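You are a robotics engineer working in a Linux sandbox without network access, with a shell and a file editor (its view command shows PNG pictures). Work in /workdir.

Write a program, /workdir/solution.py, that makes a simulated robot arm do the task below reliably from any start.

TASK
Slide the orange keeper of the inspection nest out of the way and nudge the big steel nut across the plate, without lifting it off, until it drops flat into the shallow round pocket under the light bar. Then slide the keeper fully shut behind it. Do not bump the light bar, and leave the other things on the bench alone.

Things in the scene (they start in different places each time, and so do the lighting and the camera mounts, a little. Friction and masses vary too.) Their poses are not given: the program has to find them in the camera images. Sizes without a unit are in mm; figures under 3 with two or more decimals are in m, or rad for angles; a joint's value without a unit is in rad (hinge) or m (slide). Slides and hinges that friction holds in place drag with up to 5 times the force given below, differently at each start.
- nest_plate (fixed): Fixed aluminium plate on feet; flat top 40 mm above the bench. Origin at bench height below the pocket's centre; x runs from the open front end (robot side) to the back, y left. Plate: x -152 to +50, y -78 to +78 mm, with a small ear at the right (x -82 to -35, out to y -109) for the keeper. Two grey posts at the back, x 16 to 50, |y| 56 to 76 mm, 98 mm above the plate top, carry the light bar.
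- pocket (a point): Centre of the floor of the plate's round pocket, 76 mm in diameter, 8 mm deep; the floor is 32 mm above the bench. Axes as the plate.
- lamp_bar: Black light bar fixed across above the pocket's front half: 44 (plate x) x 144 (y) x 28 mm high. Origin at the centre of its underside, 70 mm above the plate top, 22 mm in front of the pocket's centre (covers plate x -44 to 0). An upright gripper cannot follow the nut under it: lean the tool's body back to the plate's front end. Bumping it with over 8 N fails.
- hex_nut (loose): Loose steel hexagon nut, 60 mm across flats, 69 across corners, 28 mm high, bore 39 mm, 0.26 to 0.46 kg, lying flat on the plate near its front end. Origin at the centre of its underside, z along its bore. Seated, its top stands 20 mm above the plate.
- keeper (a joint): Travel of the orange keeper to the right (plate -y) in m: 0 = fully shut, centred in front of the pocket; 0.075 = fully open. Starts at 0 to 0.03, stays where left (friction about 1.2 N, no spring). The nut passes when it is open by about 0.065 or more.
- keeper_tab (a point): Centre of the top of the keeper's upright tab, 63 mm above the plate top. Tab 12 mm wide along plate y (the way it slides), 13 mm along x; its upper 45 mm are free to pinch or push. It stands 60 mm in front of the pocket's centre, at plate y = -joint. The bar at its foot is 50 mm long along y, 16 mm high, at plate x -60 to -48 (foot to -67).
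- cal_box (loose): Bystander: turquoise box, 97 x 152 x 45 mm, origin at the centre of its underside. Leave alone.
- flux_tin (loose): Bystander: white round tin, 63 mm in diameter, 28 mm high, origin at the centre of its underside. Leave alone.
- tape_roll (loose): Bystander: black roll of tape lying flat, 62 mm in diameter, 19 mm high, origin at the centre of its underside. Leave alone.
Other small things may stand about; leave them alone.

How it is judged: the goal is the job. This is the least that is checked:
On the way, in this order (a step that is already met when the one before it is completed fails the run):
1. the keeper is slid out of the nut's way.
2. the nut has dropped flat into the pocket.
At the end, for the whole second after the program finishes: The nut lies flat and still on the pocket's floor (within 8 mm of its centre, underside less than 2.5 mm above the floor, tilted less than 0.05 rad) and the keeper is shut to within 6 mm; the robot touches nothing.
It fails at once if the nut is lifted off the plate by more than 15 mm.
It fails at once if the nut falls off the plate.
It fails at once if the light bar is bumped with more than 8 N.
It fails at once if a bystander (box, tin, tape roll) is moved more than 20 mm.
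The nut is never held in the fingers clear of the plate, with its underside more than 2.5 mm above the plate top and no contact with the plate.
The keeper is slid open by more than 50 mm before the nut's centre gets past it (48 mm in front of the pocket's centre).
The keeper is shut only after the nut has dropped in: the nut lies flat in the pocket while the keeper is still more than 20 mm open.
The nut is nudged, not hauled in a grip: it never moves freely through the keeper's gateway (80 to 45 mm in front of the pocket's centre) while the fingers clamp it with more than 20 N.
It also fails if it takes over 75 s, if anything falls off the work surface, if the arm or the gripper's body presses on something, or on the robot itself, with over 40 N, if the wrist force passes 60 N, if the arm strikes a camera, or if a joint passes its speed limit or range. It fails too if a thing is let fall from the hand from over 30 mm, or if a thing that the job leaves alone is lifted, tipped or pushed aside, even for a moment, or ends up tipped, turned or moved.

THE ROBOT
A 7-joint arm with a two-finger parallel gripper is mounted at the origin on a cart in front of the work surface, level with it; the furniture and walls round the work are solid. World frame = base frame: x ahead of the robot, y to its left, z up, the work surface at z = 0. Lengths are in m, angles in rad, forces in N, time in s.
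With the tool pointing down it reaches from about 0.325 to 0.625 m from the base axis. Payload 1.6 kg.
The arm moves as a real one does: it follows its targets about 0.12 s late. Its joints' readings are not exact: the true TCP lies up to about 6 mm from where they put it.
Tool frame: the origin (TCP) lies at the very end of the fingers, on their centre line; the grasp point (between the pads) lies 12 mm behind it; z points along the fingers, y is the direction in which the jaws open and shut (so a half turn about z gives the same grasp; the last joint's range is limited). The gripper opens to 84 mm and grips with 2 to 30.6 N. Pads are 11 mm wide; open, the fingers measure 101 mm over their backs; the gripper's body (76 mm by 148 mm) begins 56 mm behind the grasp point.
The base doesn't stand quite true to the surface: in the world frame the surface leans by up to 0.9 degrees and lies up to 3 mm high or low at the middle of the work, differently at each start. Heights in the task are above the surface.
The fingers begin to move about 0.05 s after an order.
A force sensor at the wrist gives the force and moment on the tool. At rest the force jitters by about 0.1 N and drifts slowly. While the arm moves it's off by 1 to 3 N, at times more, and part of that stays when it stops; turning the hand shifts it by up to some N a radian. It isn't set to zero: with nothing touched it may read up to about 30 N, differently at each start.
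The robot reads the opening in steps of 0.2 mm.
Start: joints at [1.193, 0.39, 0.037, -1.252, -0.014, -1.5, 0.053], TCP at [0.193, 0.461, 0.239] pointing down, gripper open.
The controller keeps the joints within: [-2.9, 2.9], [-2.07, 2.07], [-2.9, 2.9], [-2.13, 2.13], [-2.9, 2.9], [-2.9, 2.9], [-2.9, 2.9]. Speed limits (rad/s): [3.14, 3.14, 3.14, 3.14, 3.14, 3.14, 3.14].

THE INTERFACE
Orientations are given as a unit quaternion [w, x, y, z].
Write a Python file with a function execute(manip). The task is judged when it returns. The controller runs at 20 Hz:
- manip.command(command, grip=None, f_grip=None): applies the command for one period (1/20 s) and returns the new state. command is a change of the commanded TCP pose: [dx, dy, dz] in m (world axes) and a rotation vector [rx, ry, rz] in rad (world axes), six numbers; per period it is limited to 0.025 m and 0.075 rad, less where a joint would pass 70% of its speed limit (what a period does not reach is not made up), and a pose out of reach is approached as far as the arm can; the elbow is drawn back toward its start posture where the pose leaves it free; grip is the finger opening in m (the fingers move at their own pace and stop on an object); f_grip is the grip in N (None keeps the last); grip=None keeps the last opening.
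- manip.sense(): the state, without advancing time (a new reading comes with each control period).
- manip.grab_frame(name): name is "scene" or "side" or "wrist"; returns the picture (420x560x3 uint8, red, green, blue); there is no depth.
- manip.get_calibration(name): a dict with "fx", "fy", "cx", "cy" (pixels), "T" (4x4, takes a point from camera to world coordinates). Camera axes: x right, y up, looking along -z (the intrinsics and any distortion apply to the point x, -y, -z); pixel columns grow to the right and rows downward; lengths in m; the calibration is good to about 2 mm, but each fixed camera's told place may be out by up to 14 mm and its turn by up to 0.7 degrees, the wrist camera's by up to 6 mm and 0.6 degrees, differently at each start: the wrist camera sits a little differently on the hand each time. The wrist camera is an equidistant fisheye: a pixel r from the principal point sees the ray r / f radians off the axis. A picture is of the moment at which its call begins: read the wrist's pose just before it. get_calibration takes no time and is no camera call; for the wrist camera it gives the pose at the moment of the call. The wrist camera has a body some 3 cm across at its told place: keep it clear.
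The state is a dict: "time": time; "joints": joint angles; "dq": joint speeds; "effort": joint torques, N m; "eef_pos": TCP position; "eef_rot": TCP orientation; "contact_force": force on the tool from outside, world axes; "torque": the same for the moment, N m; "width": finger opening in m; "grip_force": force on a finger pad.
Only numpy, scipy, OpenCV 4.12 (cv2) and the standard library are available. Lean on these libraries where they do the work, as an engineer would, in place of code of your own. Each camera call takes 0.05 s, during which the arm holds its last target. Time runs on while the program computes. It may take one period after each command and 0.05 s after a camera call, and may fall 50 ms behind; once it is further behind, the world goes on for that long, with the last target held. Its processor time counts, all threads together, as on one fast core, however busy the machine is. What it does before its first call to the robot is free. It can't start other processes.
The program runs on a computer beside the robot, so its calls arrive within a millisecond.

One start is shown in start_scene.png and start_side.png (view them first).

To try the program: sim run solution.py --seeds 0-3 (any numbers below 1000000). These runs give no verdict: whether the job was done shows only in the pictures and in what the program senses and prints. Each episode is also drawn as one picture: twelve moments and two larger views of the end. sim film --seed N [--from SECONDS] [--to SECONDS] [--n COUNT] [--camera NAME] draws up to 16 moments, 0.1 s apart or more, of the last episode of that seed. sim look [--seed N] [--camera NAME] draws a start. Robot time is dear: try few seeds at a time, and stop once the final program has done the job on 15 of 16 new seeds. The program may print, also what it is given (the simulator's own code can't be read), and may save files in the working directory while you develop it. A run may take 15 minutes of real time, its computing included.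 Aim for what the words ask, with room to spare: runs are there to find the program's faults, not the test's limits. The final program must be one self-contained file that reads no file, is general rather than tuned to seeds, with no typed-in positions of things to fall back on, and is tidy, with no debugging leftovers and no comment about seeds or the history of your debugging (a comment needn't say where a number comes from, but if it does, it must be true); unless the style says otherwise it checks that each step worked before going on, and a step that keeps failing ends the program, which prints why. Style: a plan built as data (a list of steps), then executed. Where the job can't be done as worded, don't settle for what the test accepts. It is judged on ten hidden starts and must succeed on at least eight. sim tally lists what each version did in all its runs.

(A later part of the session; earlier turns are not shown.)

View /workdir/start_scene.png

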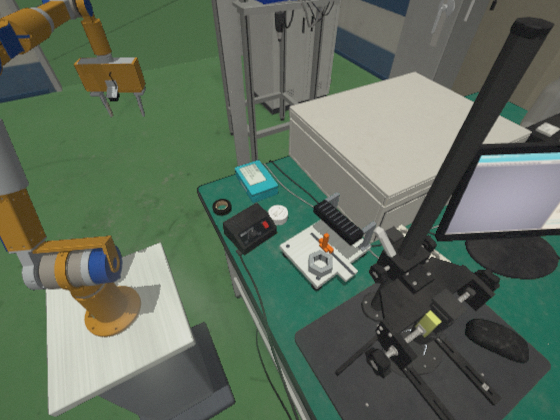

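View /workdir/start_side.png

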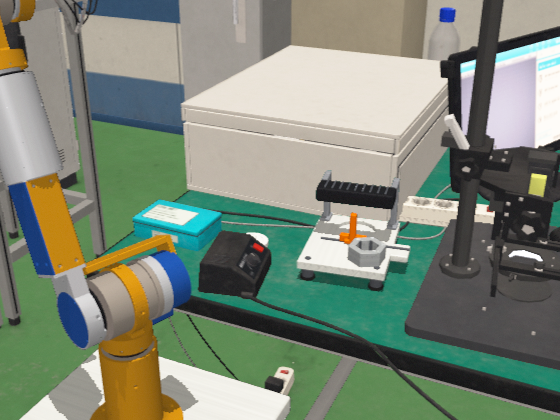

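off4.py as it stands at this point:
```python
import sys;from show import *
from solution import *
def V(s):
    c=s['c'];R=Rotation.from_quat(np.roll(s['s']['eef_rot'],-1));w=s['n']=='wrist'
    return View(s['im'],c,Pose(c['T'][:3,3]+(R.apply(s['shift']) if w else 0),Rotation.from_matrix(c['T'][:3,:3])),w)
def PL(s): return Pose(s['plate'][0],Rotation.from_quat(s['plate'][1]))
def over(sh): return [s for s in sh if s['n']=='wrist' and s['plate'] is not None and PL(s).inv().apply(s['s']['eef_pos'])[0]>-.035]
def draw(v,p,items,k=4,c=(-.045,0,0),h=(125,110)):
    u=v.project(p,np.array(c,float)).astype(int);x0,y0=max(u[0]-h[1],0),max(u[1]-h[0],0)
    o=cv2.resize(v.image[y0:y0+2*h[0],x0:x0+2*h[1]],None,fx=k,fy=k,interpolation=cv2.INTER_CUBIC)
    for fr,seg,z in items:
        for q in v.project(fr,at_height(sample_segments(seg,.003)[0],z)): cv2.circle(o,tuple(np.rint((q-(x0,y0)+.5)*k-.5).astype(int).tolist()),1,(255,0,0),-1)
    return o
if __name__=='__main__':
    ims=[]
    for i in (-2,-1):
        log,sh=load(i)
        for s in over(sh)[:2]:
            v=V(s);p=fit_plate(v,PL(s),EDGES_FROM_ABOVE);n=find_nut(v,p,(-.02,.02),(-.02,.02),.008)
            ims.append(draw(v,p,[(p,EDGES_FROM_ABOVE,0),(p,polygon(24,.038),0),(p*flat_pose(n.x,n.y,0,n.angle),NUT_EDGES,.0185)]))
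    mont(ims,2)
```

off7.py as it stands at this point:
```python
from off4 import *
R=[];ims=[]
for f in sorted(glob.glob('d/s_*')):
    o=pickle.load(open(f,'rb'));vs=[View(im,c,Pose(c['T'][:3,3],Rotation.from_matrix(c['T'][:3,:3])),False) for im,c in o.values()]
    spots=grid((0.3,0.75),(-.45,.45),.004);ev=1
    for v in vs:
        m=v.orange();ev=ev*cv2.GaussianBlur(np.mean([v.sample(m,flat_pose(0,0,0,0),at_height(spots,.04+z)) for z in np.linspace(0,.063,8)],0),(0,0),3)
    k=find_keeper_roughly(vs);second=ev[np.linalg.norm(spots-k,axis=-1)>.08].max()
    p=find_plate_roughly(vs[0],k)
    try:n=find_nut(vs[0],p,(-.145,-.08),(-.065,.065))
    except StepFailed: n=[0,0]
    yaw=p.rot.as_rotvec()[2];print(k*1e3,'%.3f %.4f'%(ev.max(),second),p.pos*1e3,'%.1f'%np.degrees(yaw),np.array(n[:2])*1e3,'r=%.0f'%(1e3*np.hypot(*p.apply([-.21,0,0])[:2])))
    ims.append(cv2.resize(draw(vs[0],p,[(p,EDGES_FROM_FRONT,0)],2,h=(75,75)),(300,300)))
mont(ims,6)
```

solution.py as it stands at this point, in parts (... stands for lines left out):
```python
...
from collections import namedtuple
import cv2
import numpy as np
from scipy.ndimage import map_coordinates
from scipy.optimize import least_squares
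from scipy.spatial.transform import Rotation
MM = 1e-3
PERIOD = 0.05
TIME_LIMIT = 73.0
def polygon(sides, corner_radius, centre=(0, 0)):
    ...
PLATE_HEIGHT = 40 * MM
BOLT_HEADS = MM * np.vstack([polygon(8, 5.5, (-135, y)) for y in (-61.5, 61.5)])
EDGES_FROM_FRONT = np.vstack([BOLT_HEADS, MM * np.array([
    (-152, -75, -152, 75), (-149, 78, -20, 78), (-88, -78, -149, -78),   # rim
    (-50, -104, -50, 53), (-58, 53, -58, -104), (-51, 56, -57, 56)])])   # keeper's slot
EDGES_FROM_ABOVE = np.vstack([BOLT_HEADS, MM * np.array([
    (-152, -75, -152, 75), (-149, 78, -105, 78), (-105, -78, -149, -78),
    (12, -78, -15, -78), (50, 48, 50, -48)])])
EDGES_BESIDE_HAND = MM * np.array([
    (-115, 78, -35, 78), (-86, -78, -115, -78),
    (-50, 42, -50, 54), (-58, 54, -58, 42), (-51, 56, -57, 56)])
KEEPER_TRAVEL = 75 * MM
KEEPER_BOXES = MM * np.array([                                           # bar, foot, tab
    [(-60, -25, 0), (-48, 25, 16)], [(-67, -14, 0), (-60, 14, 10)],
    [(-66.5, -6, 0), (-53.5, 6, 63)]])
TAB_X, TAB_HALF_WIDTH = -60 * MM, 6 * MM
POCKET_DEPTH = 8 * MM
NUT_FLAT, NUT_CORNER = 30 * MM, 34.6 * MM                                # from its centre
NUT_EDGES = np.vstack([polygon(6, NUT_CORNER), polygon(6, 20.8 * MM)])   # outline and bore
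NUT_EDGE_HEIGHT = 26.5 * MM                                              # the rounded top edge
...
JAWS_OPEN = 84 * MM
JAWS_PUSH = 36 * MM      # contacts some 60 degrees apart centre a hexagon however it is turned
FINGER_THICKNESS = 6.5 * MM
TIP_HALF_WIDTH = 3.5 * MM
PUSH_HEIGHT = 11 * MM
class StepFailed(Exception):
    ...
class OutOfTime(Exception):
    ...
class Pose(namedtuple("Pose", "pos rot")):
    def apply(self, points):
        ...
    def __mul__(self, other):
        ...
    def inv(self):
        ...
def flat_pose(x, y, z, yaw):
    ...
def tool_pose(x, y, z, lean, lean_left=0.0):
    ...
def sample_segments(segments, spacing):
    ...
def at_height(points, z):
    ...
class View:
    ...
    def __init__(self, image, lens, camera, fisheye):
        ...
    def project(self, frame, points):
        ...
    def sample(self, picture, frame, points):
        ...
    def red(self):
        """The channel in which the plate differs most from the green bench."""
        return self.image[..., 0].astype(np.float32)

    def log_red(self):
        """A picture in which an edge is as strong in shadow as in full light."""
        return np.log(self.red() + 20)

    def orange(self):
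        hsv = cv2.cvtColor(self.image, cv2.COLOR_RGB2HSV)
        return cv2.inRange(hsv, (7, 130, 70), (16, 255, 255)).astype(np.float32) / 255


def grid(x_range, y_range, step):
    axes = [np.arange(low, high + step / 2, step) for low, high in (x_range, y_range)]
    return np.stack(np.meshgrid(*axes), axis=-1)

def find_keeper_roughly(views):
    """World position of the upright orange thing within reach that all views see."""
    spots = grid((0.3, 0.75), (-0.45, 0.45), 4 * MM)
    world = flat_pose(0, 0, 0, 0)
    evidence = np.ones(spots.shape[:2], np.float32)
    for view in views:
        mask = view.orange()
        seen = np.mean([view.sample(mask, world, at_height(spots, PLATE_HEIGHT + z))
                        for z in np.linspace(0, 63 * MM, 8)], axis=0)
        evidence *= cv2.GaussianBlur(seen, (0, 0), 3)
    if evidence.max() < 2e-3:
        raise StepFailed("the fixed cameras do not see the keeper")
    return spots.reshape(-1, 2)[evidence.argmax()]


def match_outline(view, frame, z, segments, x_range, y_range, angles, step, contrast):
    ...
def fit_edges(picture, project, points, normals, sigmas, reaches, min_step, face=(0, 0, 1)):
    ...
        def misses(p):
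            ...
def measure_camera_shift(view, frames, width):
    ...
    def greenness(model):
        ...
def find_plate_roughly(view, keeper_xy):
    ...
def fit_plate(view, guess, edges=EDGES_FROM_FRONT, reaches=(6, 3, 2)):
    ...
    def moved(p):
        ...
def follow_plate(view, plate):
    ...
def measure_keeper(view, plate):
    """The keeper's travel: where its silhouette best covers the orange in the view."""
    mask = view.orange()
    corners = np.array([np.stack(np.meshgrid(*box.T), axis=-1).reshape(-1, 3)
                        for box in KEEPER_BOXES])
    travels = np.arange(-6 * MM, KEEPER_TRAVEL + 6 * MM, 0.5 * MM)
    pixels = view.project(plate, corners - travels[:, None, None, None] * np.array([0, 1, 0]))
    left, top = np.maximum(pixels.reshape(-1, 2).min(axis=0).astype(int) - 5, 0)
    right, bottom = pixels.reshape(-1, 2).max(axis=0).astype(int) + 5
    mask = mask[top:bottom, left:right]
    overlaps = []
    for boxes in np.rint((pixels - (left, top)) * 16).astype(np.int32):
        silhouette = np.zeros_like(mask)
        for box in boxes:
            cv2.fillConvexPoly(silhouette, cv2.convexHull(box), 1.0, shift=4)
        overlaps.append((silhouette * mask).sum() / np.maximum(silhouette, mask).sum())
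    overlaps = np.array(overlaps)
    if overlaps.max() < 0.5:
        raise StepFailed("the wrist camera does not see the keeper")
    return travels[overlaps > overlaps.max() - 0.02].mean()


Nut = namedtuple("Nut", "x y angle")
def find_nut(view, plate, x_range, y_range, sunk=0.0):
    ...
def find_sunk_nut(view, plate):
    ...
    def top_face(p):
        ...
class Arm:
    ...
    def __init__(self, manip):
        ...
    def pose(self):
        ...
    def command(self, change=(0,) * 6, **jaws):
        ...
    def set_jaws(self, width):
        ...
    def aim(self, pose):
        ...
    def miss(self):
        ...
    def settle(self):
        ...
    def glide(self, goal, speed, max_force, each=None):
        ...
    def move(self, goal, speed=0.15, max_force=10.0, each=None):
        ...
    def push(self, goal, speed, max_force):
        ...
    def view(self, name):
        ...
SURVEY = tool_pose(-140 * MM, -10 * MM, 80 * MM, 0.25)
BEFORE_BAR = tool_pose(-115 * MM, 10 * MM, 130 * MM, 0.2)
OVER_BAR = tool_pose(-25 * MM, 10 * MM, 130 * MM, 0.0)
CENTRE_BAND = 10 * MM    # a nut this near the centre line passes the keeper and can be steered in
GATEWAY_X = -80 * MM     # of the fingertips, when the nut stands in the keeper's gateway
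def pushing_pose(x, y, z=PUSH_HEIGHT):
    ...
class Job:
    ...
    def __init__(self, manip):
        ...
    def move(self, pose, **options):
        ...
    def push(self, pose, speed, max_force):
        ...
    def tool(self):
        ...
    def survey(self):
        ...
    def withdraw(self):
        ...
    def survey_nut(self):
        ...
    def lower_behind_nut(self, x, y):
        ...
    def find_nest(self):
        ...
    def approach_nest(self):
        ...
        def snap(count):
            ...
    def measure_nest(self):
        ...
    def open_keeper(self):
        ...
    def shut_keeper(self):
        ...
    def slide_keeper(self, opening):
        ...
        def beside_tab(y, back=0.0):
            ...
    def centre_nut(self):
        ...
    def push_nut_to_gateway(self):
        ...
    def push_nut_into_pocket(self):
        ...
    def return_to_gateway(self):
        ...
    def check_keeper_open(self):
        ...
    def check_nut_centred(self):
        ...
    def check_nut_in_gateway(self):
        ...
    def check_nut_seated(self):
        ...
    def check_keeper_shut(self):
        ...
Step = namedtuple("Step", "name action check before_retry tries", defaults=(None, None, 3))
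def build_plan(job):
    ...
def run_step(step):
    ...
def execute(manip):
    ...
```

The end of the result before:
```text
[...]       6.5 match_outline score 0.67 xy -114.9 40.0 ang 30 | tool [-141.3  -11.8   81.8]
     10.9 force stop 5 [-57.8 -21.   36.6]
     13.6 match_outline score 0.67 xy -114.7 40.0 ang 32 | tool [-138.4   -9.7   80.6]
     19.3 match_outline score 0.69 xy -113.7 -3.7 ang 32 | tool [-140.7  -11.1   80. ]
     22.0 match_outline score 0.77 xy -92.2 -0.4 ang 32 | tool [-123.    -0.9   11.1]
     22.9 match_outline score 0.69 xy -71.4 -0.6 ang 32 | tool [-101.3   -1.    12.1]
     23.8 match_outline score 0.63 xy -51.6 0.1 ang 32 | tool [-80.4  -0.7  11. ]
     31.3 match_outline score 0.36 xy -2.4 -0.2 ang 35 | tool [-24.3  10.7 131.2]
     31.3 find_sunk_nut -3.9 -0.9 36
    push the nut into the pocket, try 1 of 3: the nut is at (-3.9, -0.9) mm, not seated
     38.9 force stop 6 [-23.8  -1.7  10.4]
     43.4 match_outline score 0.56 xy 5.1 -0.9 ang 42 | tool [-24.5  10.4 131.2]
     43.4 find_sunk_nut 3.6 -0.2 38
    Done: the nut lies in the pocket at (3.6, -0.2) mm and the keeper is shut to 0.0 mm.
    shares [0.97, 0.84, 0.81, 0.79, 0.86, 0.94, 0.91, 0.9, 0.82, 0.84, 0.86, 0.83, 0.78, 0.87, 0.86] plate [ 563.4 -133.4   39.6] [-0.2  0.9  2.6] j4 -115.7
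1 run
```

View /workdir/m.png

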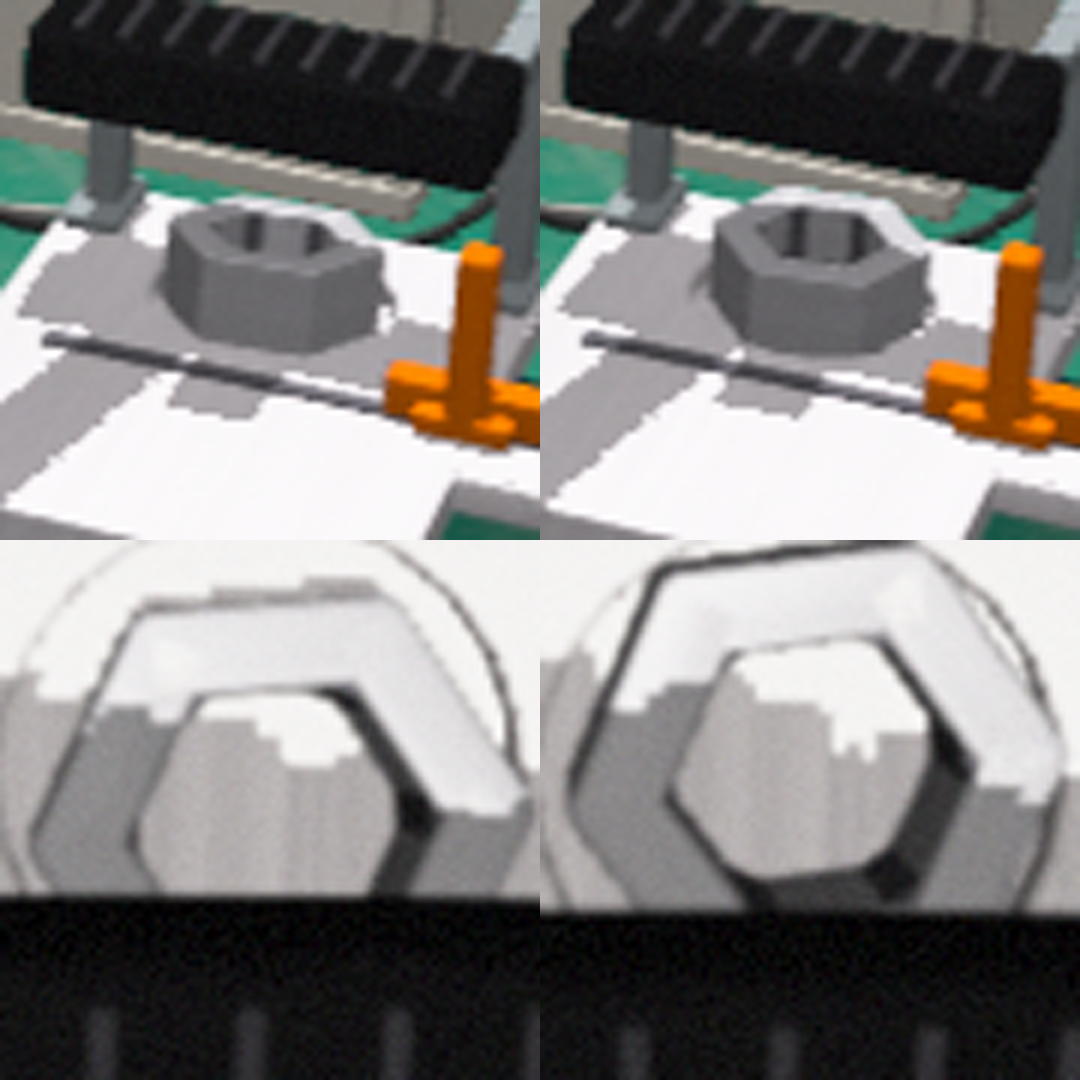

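```bash
cd /workdir; sim run solution.py --seeds 2000-2007
```

```text
seed 2000: ran (42.81 s, 0.16 s of it while the program computed)
  peaks (forces smoothed over 0.04 s; joint_speed as a share of its limit): {'wrist_N': 14.28, 'joint_speed': 0.32}
  printed:
    Done: the nut lies in the pocket at (3.1, -0.7) mm and the keeper is shut to -0.2 mm.
seed 2001: ran (42.31 s, 0.21 s of it while the program computed)
  peaks (forces smoothed over 0.04 s; joint_speed as a share of its limit): {'wrist_N': 11.03, 'joint_speed': 0.28}
  printed:
    Done: the nut lies in the pocket at (3.0, -0.0) mm and the keeper is shut to 0.0 mm.
seed 2002: ran (43.35 s)
  peaks (forces smoothed over 0.04 s; joint_speed as a share of its limit): {'wrist_N': 6.73, 'joint_speed': 0.34}
  printed:
    Done: the nut lies in the pocket at (3.0, 0.0) mm and the keeper is shut to 0.0 mm.
seed 2003: ran (43.37 s, 0.12 s of it while the program computed)
  peaks (forces smoothed over 0.04 s; joint_speed as a share of its limit): {'wrist_N': 11.06, 'joint_speed': 0.28}
  printed:
    Done: the nut lies in the pocket at (2.9, -0.4) mm and the keeper is shut to -0.2 mm.
seed 2004: ran (43.96 s, 0.06 s of it while the program computed)
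  peaks (forces smoothed over 0.04 s; joint_speed as a share of its limit): {'wrist_N': 9.11, 'joint_speed': 0.3}
  printed:
    Done: the nut lies in the pocket at (2.6, -3.2) mm and the keeper is shut to 0.0 mm.
seed 2005: ran (39.43 s, 0.07 s of it while the program computed)
  peaks (forces smoothed over 0.04 s; joint_speed as a share of its limit): {'wrist_N': 9.95, 'joint_speed': 0.29}
  printed:
    Done: the nut lies in the pocket at (3.1, -0.1) mm and the keeper is shut to -0.2 mm.
seed 2006: ran (42.82 s, 0.07 s of it while the program computed)
  peaks (forces smoothed over 0.04 s; joint_speed as a share of its limit): {'wrist_N': 8.17, 'joint_speed': 0.33}
  printed:
    Done: the nut lies in the pocket at (3.1, -0.9) mm and the keeper is shut to 0.0 mm.
seed 2007: ran (41.02 s, 0.07 s of it while the program computed)
  peaks (forces smoothed over 0.04 s; joint_speed as a share of its limit): {'wrist_N': 12.58, 'joint_speed': 0.31}
  printed:
    shut the keeper, try 1 of 3: the wrist camera does not see the keeper
    shut the keeper, try 2 of 3: the wrist camera does not see the keeper
    shut the keeper, try 3 of 3: the wrist camera does not see the keeper
    Stopped: could not shut the keeper.
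seed 2000 drawn, picture: /workdir/pics/film_63_2000.png
seed 2001 drawn, picture: /workdir/pics/film_63_2001.png
seed 2002 drawn, picture: /workdir/pics/film_63_2002.png
seed 2003 drawn, picture: /workdir/pics/film_63_2003.png
seed 2004 drawn, picture: /workdir/pics/film_63_2004.png
seed 2005 drawn, picture: /workdir/pics/film_63_2005.png
seed 2006 drawn, picture: /workdir/pics/film_63_2006.png
seed 2007 drawn, picture: /workdir/pics/film_63_2007.png
8 run
```

```bash
cd /workdir; sim run dev.py --seeds 2004,2007 | grep -v drawn; python3 -c "
from off4 import *
ims=[]
for i in (-2,-1):
    log,sh=load(i)
    for s in [s for s in sh if s['n']=='side'][1:2]: ims.append(draw(V(s),PL(s),[],6,(-.02,0,.02),(45,45)))
    for s in over(sh): ims.append(draw(V(s),PL(s),[],6,(0,0,.02),(45,45)))
    s=[s for s in sh if s['n']=='wrist'][-1];v=V(s);ims.append(draw(v,PL(s),[],3,(-.06,-.04,.02),(90,90)))
    v.image=np.dstack([(v.orange()*255).astype('u1')]*3);ims.append(draw(v,PL(s),[],3,(-.06,-.04,.02),(90,90)))
mont([cv2.resize(i,(480,480)) for i in ims],4)"
```

View /workdir/m.png

```text
seed 2004: ran (44.07 s, 0.07 s of it while the program computed)
  peaks (forces smoothed over 0.04 s; joint_speed as a share of its limit): {'wrist_N': 8.55, 'joint_speed': 0.3}
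  printed:
      5.3 measure_camera_shift [-1.9  2.2 -6.1]
      5.4 match_outline score 0.61 xy -3.0 3.2 ang 4 | tool 
      6.6 measure_keeper 5.8
      6.6 match_outline score 0.74 xy -112.9 -35.7 ang 48 | tool [-139.8  -10.5   82. ]
     13.1 measure_keeper 74.8
     13.1 match_outline score 0.71 xy -112.8 -35.3 ang 48 | tool [-139.    -8.8   80.3]
     18.6 measure_keeper 74.5
     18.6 match_outline score 0.78 xy -114.2 0.1 ang 53 | tool [-140.4   -9.5   79.9]
     21.3 match_outline score 0.74 xy -96.3 0.6 ang 55 | tool [-123.1   -0.3   11.9]
     22.2 match_outline score 0.71 xy -75.1 0.3 ang 55 | tool [-101.4   -1.    11.1]
     23.0 match_outline score 0.64 xy -54.6 0.1 ang 55 | tool [-80.6  -1.3  11.1]
     32.2 match_outline score 0.56 xy 4.1 -2.7 ang 55 | tool [-24.4  10.7 131.2]
     32.3 find_sunk_nut 2.8 -3.2 59
     34.2 measure_keeper 75.0
     42.7 measure_keeper 0.0
    Done: the nut lies in the pocket at (2.8, -3.2) mm and the keeper is shut to 0.0 mm.
    shares [0.97, 0.8, 0.8, 0.79, 0.85, 0.96, 0.96, 0.96, 0.8, 0.64, 0.87, 0.87] plate [ 591.4 -124.4   41. ] [0.1 0.2 3.9] j4 -111.5
seed 2007: ran (41.46 s, 0.06 s of it while the program computed)
  peaks (forces smoothed over 0.04 s; joint_speed as a share of its limit): {'wrist_N': 11.88, 'joint_speed': 0.31}
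  printed:
      5.3 measure_camera_shift [ 1.5 -3.6 -2.9]
      5.4 match_outline score 0.59 xy 14.4 21.4 ang 3 | tool 
      6.6 measure_keeper 20.3
      6.6 match_outline score 0.69 xy -117.1 8.4 ang 7 | tool [-139.5  -11.2   82.3]
     13.6 measure_keeper 75.5
     13.6 match_outline score 0.69 xy -117.3 8.6 ang 5 | tool [-139.8  -10.4   80.5]
     14.2 measure_keeper 75.5
     14.2 match_outline score 0.69 xy -117.2 8.5 ang 7 | tool [-140.7  -10.    79.9]
     16.9 match_outline score 0.75 xy -104.1 3.1 ang 0 | tool [-131.1    2.6   11.3]
     17.6 match_outline score 0.72 xy -87.8 -0.5 ang 0 | tool [-114.2   -0.8   11.2]
     18.7 match_outline score 0.66 xy -71.2 -1.2 ang 58 | tool [-97.1  -0.9  10.6]
     19.5 match_outline score 0.57 xy -54.1 0.4 ang 58 | tool [-80.    0.3  11.2]
     28.4 match_outline score 0.51 xy 4.5 -0.7 ang 0 | tool [-24.6  10.3 131.2]
     28.4 find_sunk_nut 3.4 -1.2 1
     30.4 measure_keeper 75.0
    shut the keeper, try 1 of 3: the wrist camera does not see the keeper
    shut the keeper, try 2 of 3: the wrist camera does not see the keeper
    shut the keeper, try 3 of 3: the wrist camera does not see the keeper
    Stopped: could not shut the keeper.
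    shares [0.94, 0.87, 0.85, 0.85, 0.84, 0.96, 0.96, 0.96, 0.9, 0.86, 0.76, 0.87, 0.88, 0.87, 0.88] plate [ 597.2 -116.3   37. ] [-0.1  0.3  3.6] j4 -111.9
2 run
```

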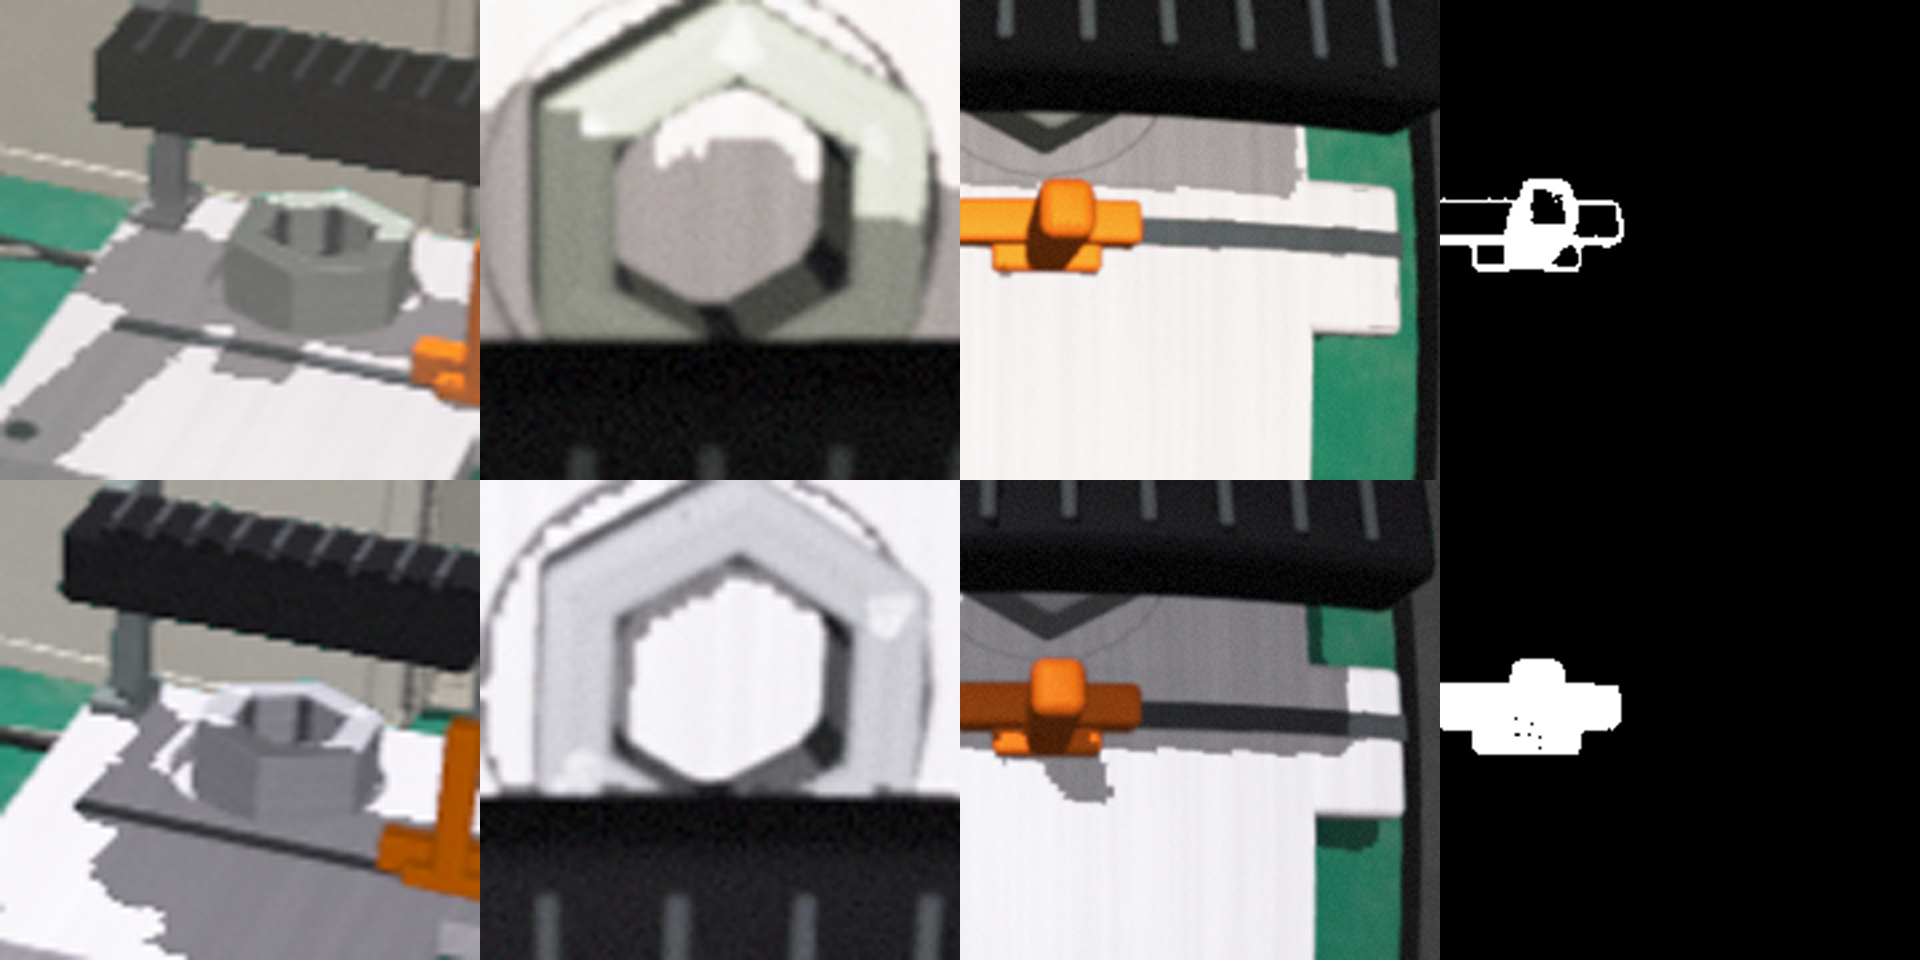

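```bash
cd /workdir; python3 - <<'E'
s=open('solution.py').read()
def rep(a,b):
    global s
    assert s.count(a)==1,a
    s=s.replace(a,b)
rep('''    def orange(self):
        hsv = cv2.cvtColor(self.image, cv2.COLOR_RGB2HSV)
        return cv2.inRange(hsv, (7, 130, 70), (16, 255, 255)).astype(np.float32) / 255
''','''    def orange(self, hues):
        hsv = cv2.cvtColor(self.image, cv2.COLOR_RGB2HSV)
        return cv2.inRange(hsv, (hues[0], 120, 50), (hues[1], 255, 255)).astype(np.float32) / 255
''')
rep("        mask = view.orange()\n        seen","        mask = view.orange(hues=(7, 16))    # redder than the robot's own amber\n        seen")
rep("    mask = view.orange()\n    corners","    mask = view.orange(hues=(3, 28))    # strong light turns the keeper yellowish\n    corners")
open('solution.py','w').write(s)
E
cat > off12.py <<'E'
from off4 import *
import solution as S,inspect
src=inspect.getsource(S.measure_keeper).replace("return travels[overlaps > overlaps.max() - 0.02].mean()","return travels[overlaps > overlaps.max() - 0.02].mean(),overlaps.max()")
exec(src,S.__dict__)
for i in range(len(glob.glob('d/r_*'))):
    log,sh=load(i);o=[]
    for s in sh:
        if s['n']=='wrist' and s['plate'] is not None and abs(PL(s).inv().apply(s['s']['eef_pos'])[2]-.08)<.01:
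            v=V(s);q,iou=S.measure_keeper(v,fit_plate(v,PL(s)));o.append('%.1f/%.2f'%(q*1e3,iou))
    print(i,*o)
E
python3 off12.py; sed -i 's/v.orange()/v.orange((7,16))/' off7.py; python3 off7.py | awk -F']' '{print $2}' | awk '{print $1,$2}' | sort -n | head -4;  python3 off7.py | awk -F']' '{print $2}' | awk '{print $2}' | sort -n | tail -2
```

```text
0 16.5/0.82 74.8/0.81 75.3/0.80 75.0/0.81
1 16.3/0.85 75.0/0.80 74.5/0.80 75.0/0.79 0.0/0.85
2 8.5/0.82 68.3/0.81 68.5/0.80 71.3/0.81 71.8/0.81 71.5/0.81 8.0/0.82 8.5/0.82 5.0/0.82 5.3/0.83 5.3/0.82
3 8.5/0.82 75.0/0.81 75.8/0.81 75.0/0.81 0.3/0.83
4 26.3/0.81 75.0/0.78 75.0/0.78 75.3/0.78 0.3/0.82
5 22.3/0.83 75.5/0.81 75.5/0.80 75.5/0.80 75.8/0.81
6 7.8/0.84 75.3/0.81 75.5/0.80 75.3/0.80 0.0/0.82
7 28.8/0.81 75.0/0.80 75.3/0.80 74.8/0.79 0.3/0.83
8 6.5/0.81 75.0/0.79 75.0/0.79 75.5/0.78 0.0/0.81
9 18.3/0.82 74.3/0.80 75.3/0.79 75.3/0.79 0.0/0.84
10 9.8/0.82 75.0/0.78 75.3/0.79 75.0/0.79 0.3/0.81
11 9.8/0.82 75.0/0.79 75.0/0.79 74.8/0.79 0.0/0.81
12 5.3/0.83 75.0/0.81 74.8/0.81 75.3/0.81 -0.2/0.83
13 15.8/0.84 74.3/0.82 74.3/0.81 74.5/0.82 0.0/0.85
14
15
16 29.5/0.84
17 1.3/0.81
18 18.3/0.83
19 1.3/0.81 74.8/0.79 75.0/0.79 75.3/0.78 75.3/0.79 0.0/0.81
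20 20.5/0.81 75.3/0.80 75.5/0.79 75.0/0.80 0.3/0.81 0.3/0.82 0.0/0.82
21 5.5/0.85 74.8/0.80 74.8/0.81 74.8/0.81 0.0/0.84
0.041 0.0000
0.084 0.0000
0.095 0.0000
0.110 0.0000
0.0001
0.0001
```

```bash
cd /workdir; sim run solution.py --seeds 3000-3007 | tee d/final_a.txt | grep -v drawn
```

```text
seed 3000: ran (43.92 s, 0.07 s of it while the program computed)
  peaks (forces smoothed over 0.04 s; joint_speed as a share of its limit): {'wrist_N': 8.18, 'joint_speed': 0.33}
  printed:
    Done: the nut lies in the pocket at (3.2, -1.8) mm and the keeper is shut to 0.0 mm.
seed 3001: ran (43.41 s, 0.06 s of it while the program computed)
  peaks (forces smoothed over 0.04 s; joint_speed as a share of its limit): {'wrist_N': 11.82, 'joint_speed': 0.32}
  printed:
    Done: the nut lies in the pocket at (2.0, -0.1) mm and the keeper is shut to 0.0 mm.
seed 3002: ran (42.93 s, 0.07 s of it while the program computed)
  peaks (forces smoothed over 0.04 s; joint_speed as a share of its limit): {'wrist_N': 11.49, 'joint_speed': 0.32}
  printed:
    Done: the nut lies in the pocket at (3.2, -1.8) mm and the keeper is shut to 0.3 mm.
seed 3003: ran (43.73 s, 0.07 s of it while the program computed)
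  peaks (forces smoothed over 0.04 s; joint_speed as a share of its limit): {'wrist_N': 10.54, 'joint_speed': 0.31}
  printed:
    Done: the nut lies in the pocket at (3.1, -0.5) mm and the keeper is shut to 0.0 mm.
seed 3004: ran (43.17 s, 0.07 s of it while the program computed)
  peaks (forces smoothed over 0.04 s; joint_speed as a share of its limit): {'wrist_N': 11.07, 'joint_speed': 0.32}
  printed:
    Done: the nut lies in the pocket at (2.1, -0.8) mm and the keeper is shut to 0.0 mm.
seed 3005: ran (43.02 s, 0.07 s of it while the program computed)
  peaks (forces smoothed over 0.04 s; joint_speed as a share of its limit): {'wrist_N': 11.26, 'joint_speed': 0.31}
  printed:
    Done: the nut lies in the pocket at (3.2, -1.1) mm and the keeper is shut to 0.0 mm.
seed 3006: ran (45.05 s, 0.05 s of it while the program computed)
  peaks (forces smoothed over 0.04 s; joint_speed as a share of its limit): {'wrist_N': 13.47, 'joint_speed': 0.32}
  printed:
    Done: the nut lies in the pocket at (2.9, 2.0) mm and the keeper is shut to 0.0 mm.
seed 3007: ran (42.73 s, 0.07 s of it while the program computed)
  peaks (forces smoothed over 0.04 s; joint_speed as a share of its limit): {'wrist_N': 10.41, 'joint_speed': 0.31}
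  printed:
    Done: the nut lies in the pocket at (3.5, -1.5) mm and the keeper is shut to -0.2 mm.
8 run
```

```bash
cd /workdir; sim run solution.py --seeds 3008-3015 | tee d/final_b.txt | grep -v drawn; sim film --seed 3000 --from 32.3 --to 32.4 --n 1 --camera side; python3 -c "
import cv2,glob,os
f=max(glob.glob('pics/*'),key=os.path.getmtime);print(f,cv2.imread(f).shape)"
```

```text
seed 3008: ran (43.97 s, 0.07 s of it while the program computed)
  peaks (forces smoothed over 0.04 s; joint_speed as a share of its limit): {'wrist_N': 10.57, 'joint_speed': 0.31}
  printed:
    Done: the nut lies in the pocket at (3.1, -1.7) mm and the keeper is shut to 0.0 mm.
seed 3009: ran (43.62 s, 0.07 s of it while the program computed)
  peaks (forces smoothed over 0.04 s; joint_speed as a share of its limit): {'wrist_N': 11.16, 'joint_speed': 0.34}
  printed:
    Done: the nut lies in the pocket at (2.5, -0.0) mm and the keeper is shut to 0.3 mm.
seed 3010: ran (42.47 s, 0.07 s of it while the program computed)
  peaks (forces smoothed over 0.04 s; joint_speed as a share of its limit): {'wrist_N': 7.57, 'joint_speed': 0.33}
  printed:
    Done: the nut lies in the pocket at (3.0, -2.7) mm and the keeper is shut to 0.0 mm.
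seed 3011: ran (49.2 s, 0.05 s of it while the program computed)
  peaks (forces smoothed over 0.04 s; joint_speed as a share of its limit): {'wrist_N': 7.41, 'joint_speed': 0.32}
  printed:
    Done: the nut lies in the pocket at (3.1, 2.3) mm and the keeper is shut to 0.0 mm.
seed 3012: ran (41.11 s, 0.11 s of it while the program computed)
  peaks (forces smoothed over 0.04 s; joint_speed as a share of its limit): {'wrist_N': 11.38, 'joint_speed': 0.32}
  printed:
    Done: the nut lies in the pocket at (2.8, -1.8) mm and the keeper is shut to 0.0 mm.
seed 3013: ran (42.25 s, 0.05 s of it while the program computed)
  peaks (forces smoothed over 0.04 s; joint_speed as a share of its limit): {'wrist_N': 8.96, 'joint_speed': 0.33}
  printed:
    Done: the nut lies in the pocket at (3.4, -2.1) mm and the keeper is shut to 0.0 mm.
seed 3014: ran (42.88 s, 0.07 s of it while the program computed)
  peaks (forces smoothed over 0.04 s; joint_speed as a share of its limit): {'wrist_N': 11.01, 'joint_speed': 0.28}
  printed:
    Done: the nut lies in the pocket at (3.3, -0.8) mm and the keeper is shut to 0.0 mm.
seed 3015: ran (42.35 s, 0.05 s of it while the program computed)
  peaks (forces smoothed over 0.04 s; joint_speed as a share of its limit): {'wrist_N': 11.19, 'joint_speed': 0.32}
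  printed:
    Done: the nut lies in the pocket at (3.1, -1.6) mm and the keeper is shut to 0.0 mm.
8 run
picture: /workdir/pics/part_0_3000.png
pics/part_0_3000.png (450, 1200, 3)
```

```bash
cd /workdir; cat > chk.py <<'E'
import re,subprocess,cv2,numpy as np
T=re.findall(r'seed (\d+): ran \(([\d.]+)',open('d/final_a.txt').read()+open('d/final_b.txt').read())
A=[];B=[]
for s,t in T:
    t=float(t)
    for L,tt in ((A,t-11.3),(B,t-.2)):
        f=subprocess.run(f'sim film --seed {s} --from {tt:.1f} --to {tt+.1:.1f} --n 1 --camera side'.split(),capture_output=True,text=True).stdout.split()[-1]
        im=cv2.imread(f)[:,:600];h=cv2.cvtColor(im,cv2.COLOR_BGR2HSV);m=cv2.inRange(h,(7,150,90),(15,255,255));m[:,:300]=0;m[:180]=0
        m=cv2.morphologyEx(m,cv2.MORPH_OPEN,np.ones((3,3)));n,l,st,c=cv2.connectedComponentsWithStats(m);x,y=c[1+st[1:,4].argmax()].astype(int)
        o=cv2.resize(im[y-60:y+30,x-85:x+35],None,fx=4,fy=4,interpolation=cv2.INTER_CUBIC) if L is A else cv2.resize(im[y-110:y+70,max(x-200,0):max(x-200,0)+280],(480,309),interpolation=cv2.INTER_CUBIC)
        cv2.putText(o,s,(5,20),0,.7,(0,255,255),2);L.append(o)
for L,f in ((A,'m.png'),(B,'m2.png')): cv2.imwrite(f,np.vstack([np.hstack(L[i:i+4]) for i in range(0,16,4)]))
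E
python3 chk.py; sim tally solution.py | tail -20
```

View /workdir/m.png

View /workdir/m2.png

```text
versions 1-1: 1 runs
version 2, probe1.py: 1 runs, on seeds 0; peak wrist force 0 N, highest fall 0 mm, largest shift of a thing to be left alone 0 mm
version 3, probe2.py: 1 runs, on seeds 1; peak wrist force 0 N, highest fall 0 mm, largest shift of a thing to be left alone 0 mm
version 4, dev.py: 3 runs, on seeds 0-2; peak wrist force 8 N, highest fall 0 mm, largest shift of a thing to be left alone 0 mm
version 5, dev.py: 3 runs, on seeds 2-4; peak wrist force 13 N, highest fall 0 mm, largest shift of a thing to be left alone 0 mm
version 6, probe3.py: 30 runs, on seeds 100-129; peak wrist force 0 N, highest fall 0 mm, largest shift of a thing to be left alone 0 mm
version 7, dev.py: 10 runs, on seeds 101-102,105-106,111-113,117,121,126; peak wrist force 14 N, highest fall 0 mm, largest shift of a thing to be left alone 0 mm
version 8, dev2.py: 2 runs, on seeds 102,113; peak wrist force 2 N, highest fall 0 mm, largest shift of a thing to be left alone 0 mm
version 9, dev3.py: 3 runs, on seeds 102,105,113; peak wrist force 7 N, highest fall 0 mm, largest shift of a thing to be left alone 0 mm
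version 10, dev4.py: 1 runs, on seeds 113; peak wrist force 11 N, highest fall 0 mm, largest shift of a thing to be left alone 0 mm
version 11, solution.py: 8 runs, on seeds 2000-2007; peak wrist force 14 N, highest fall 0 mm, largest shift of a thing to be left alone 0 mm
version 12, dev.py: 2 runs, on seeds 2004,2007; peak wrist force 12 N, highest fall 0 mm, largest shift of a thing to be left alone 0 mm
version 13, solution.py as it stands: 16 runs, on seeds 3000-3015; peak wrist force 14 N, highest fall 0 mm, largest shift of a thing to be left alone 0 mm
```

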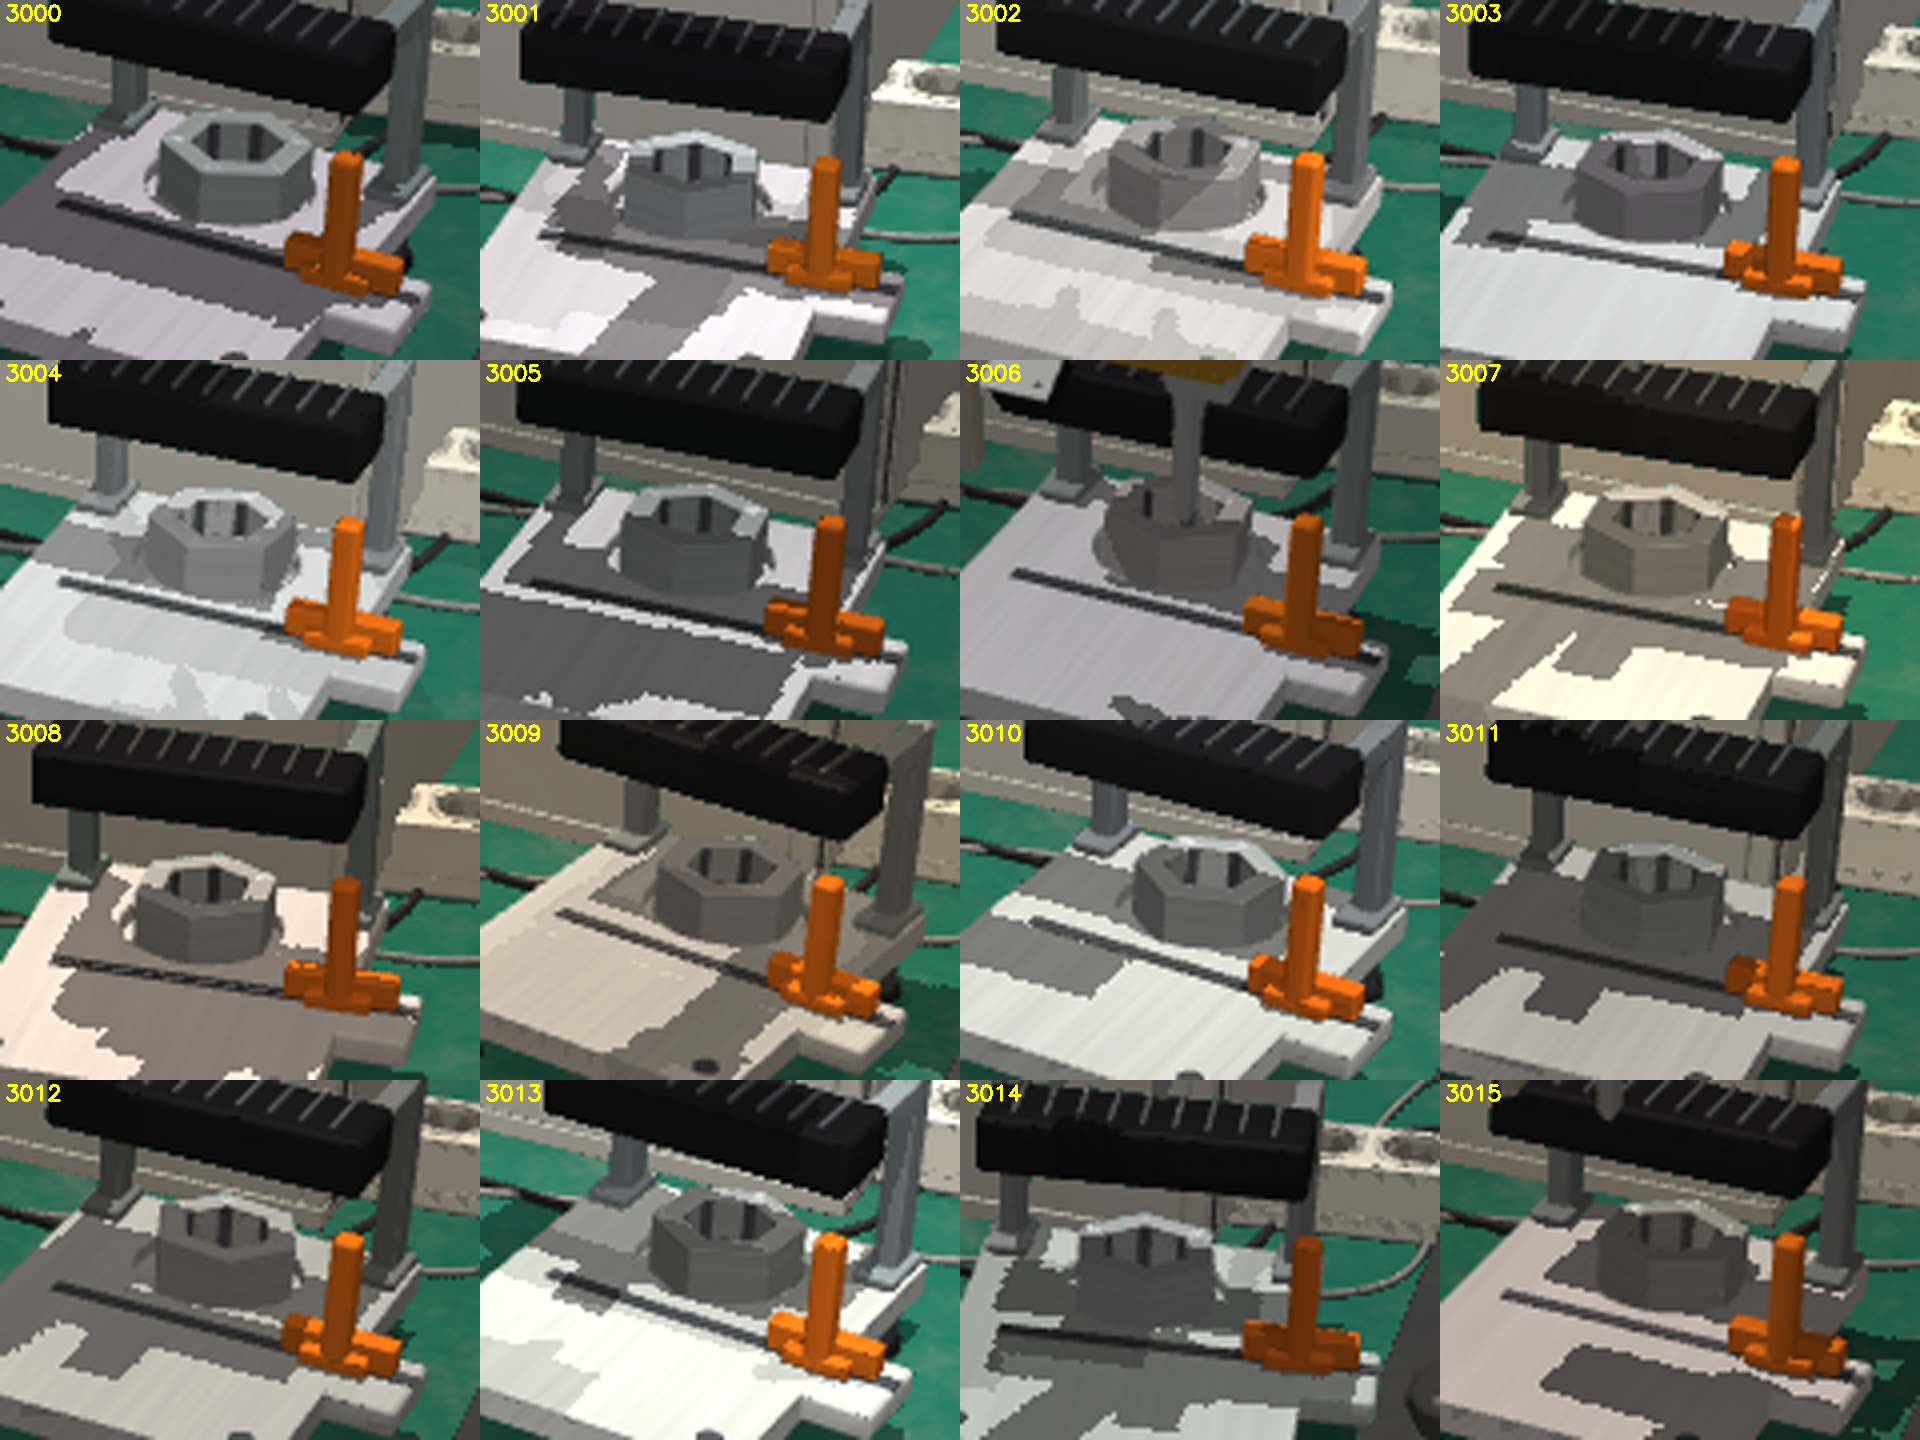

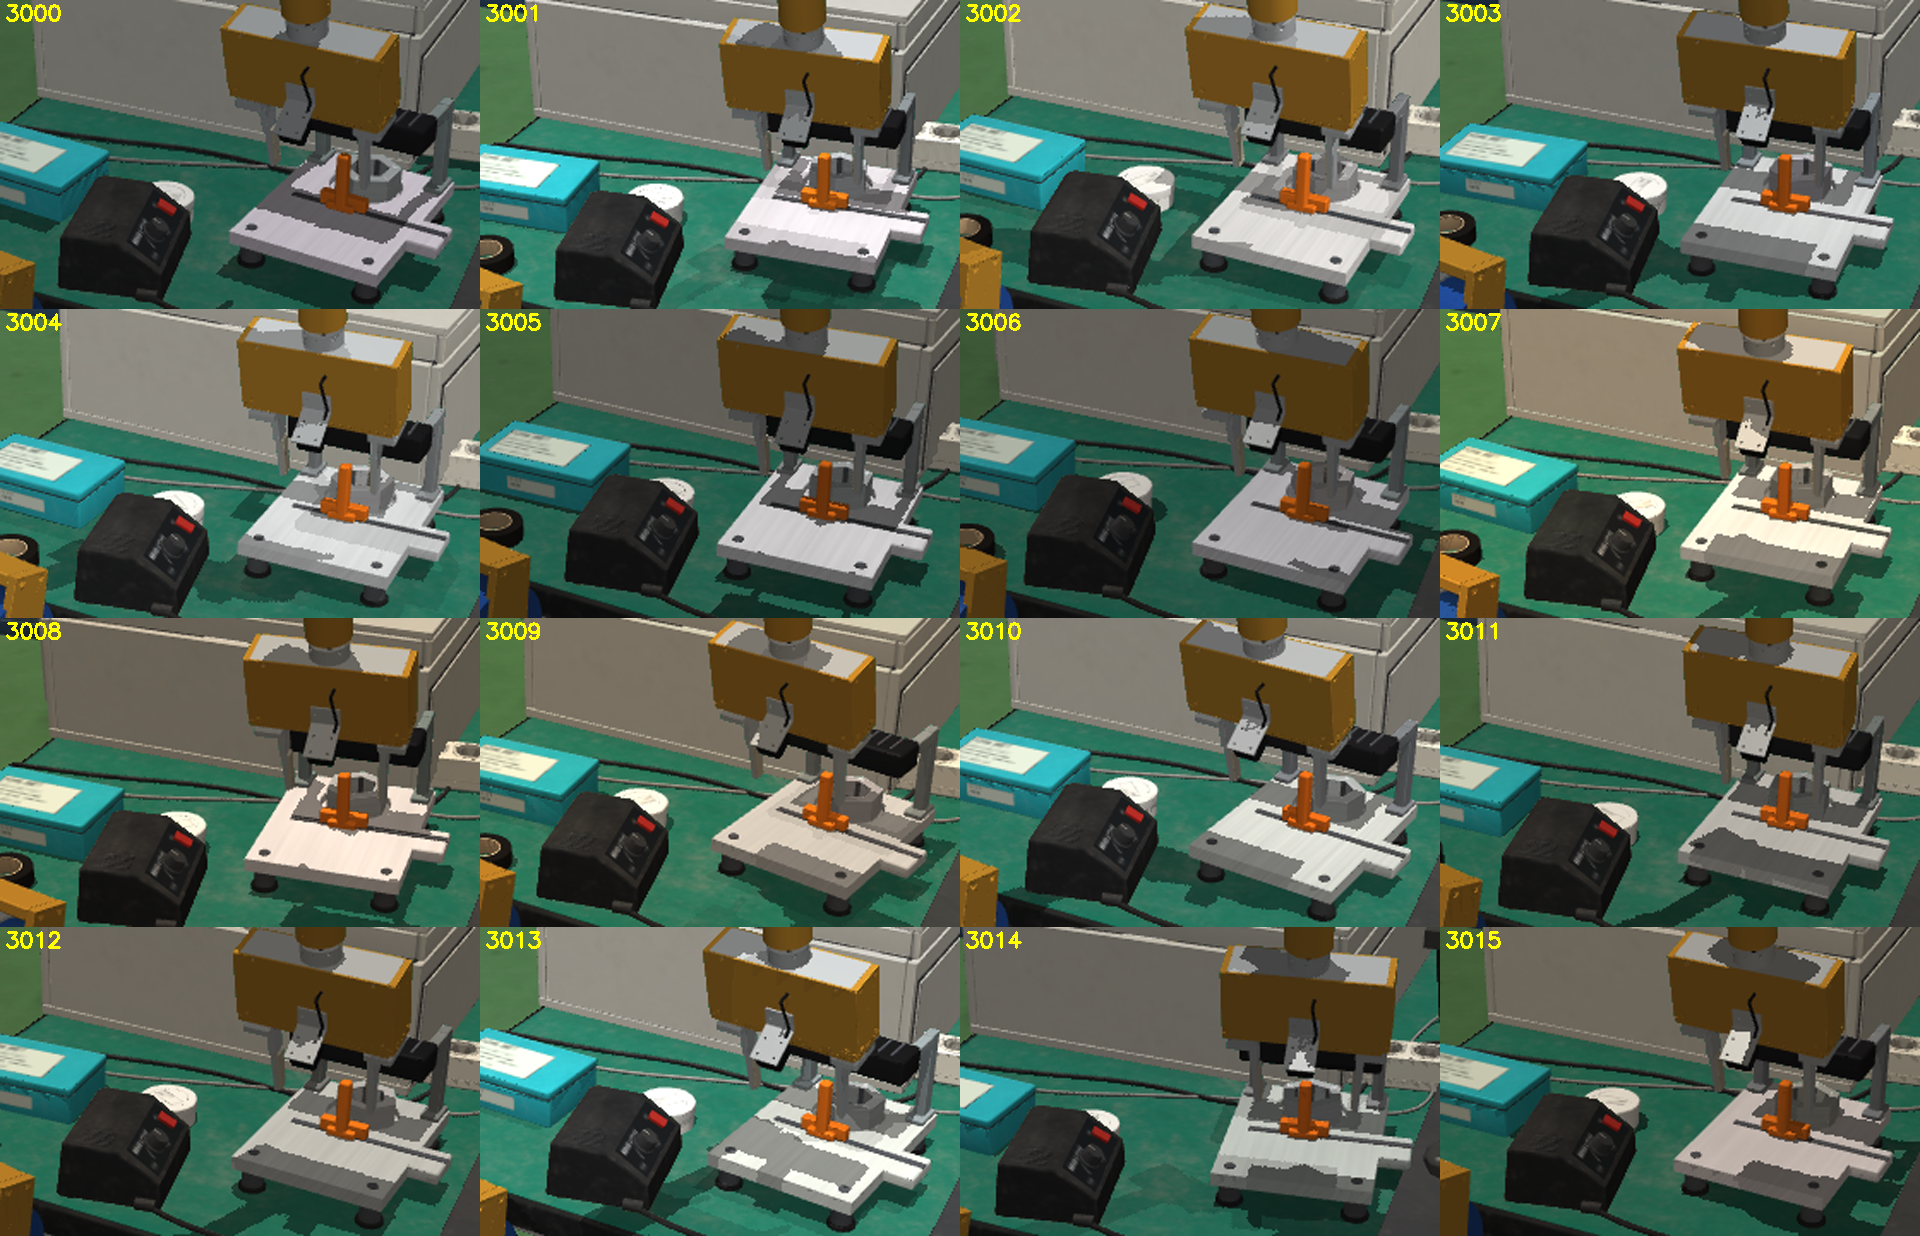

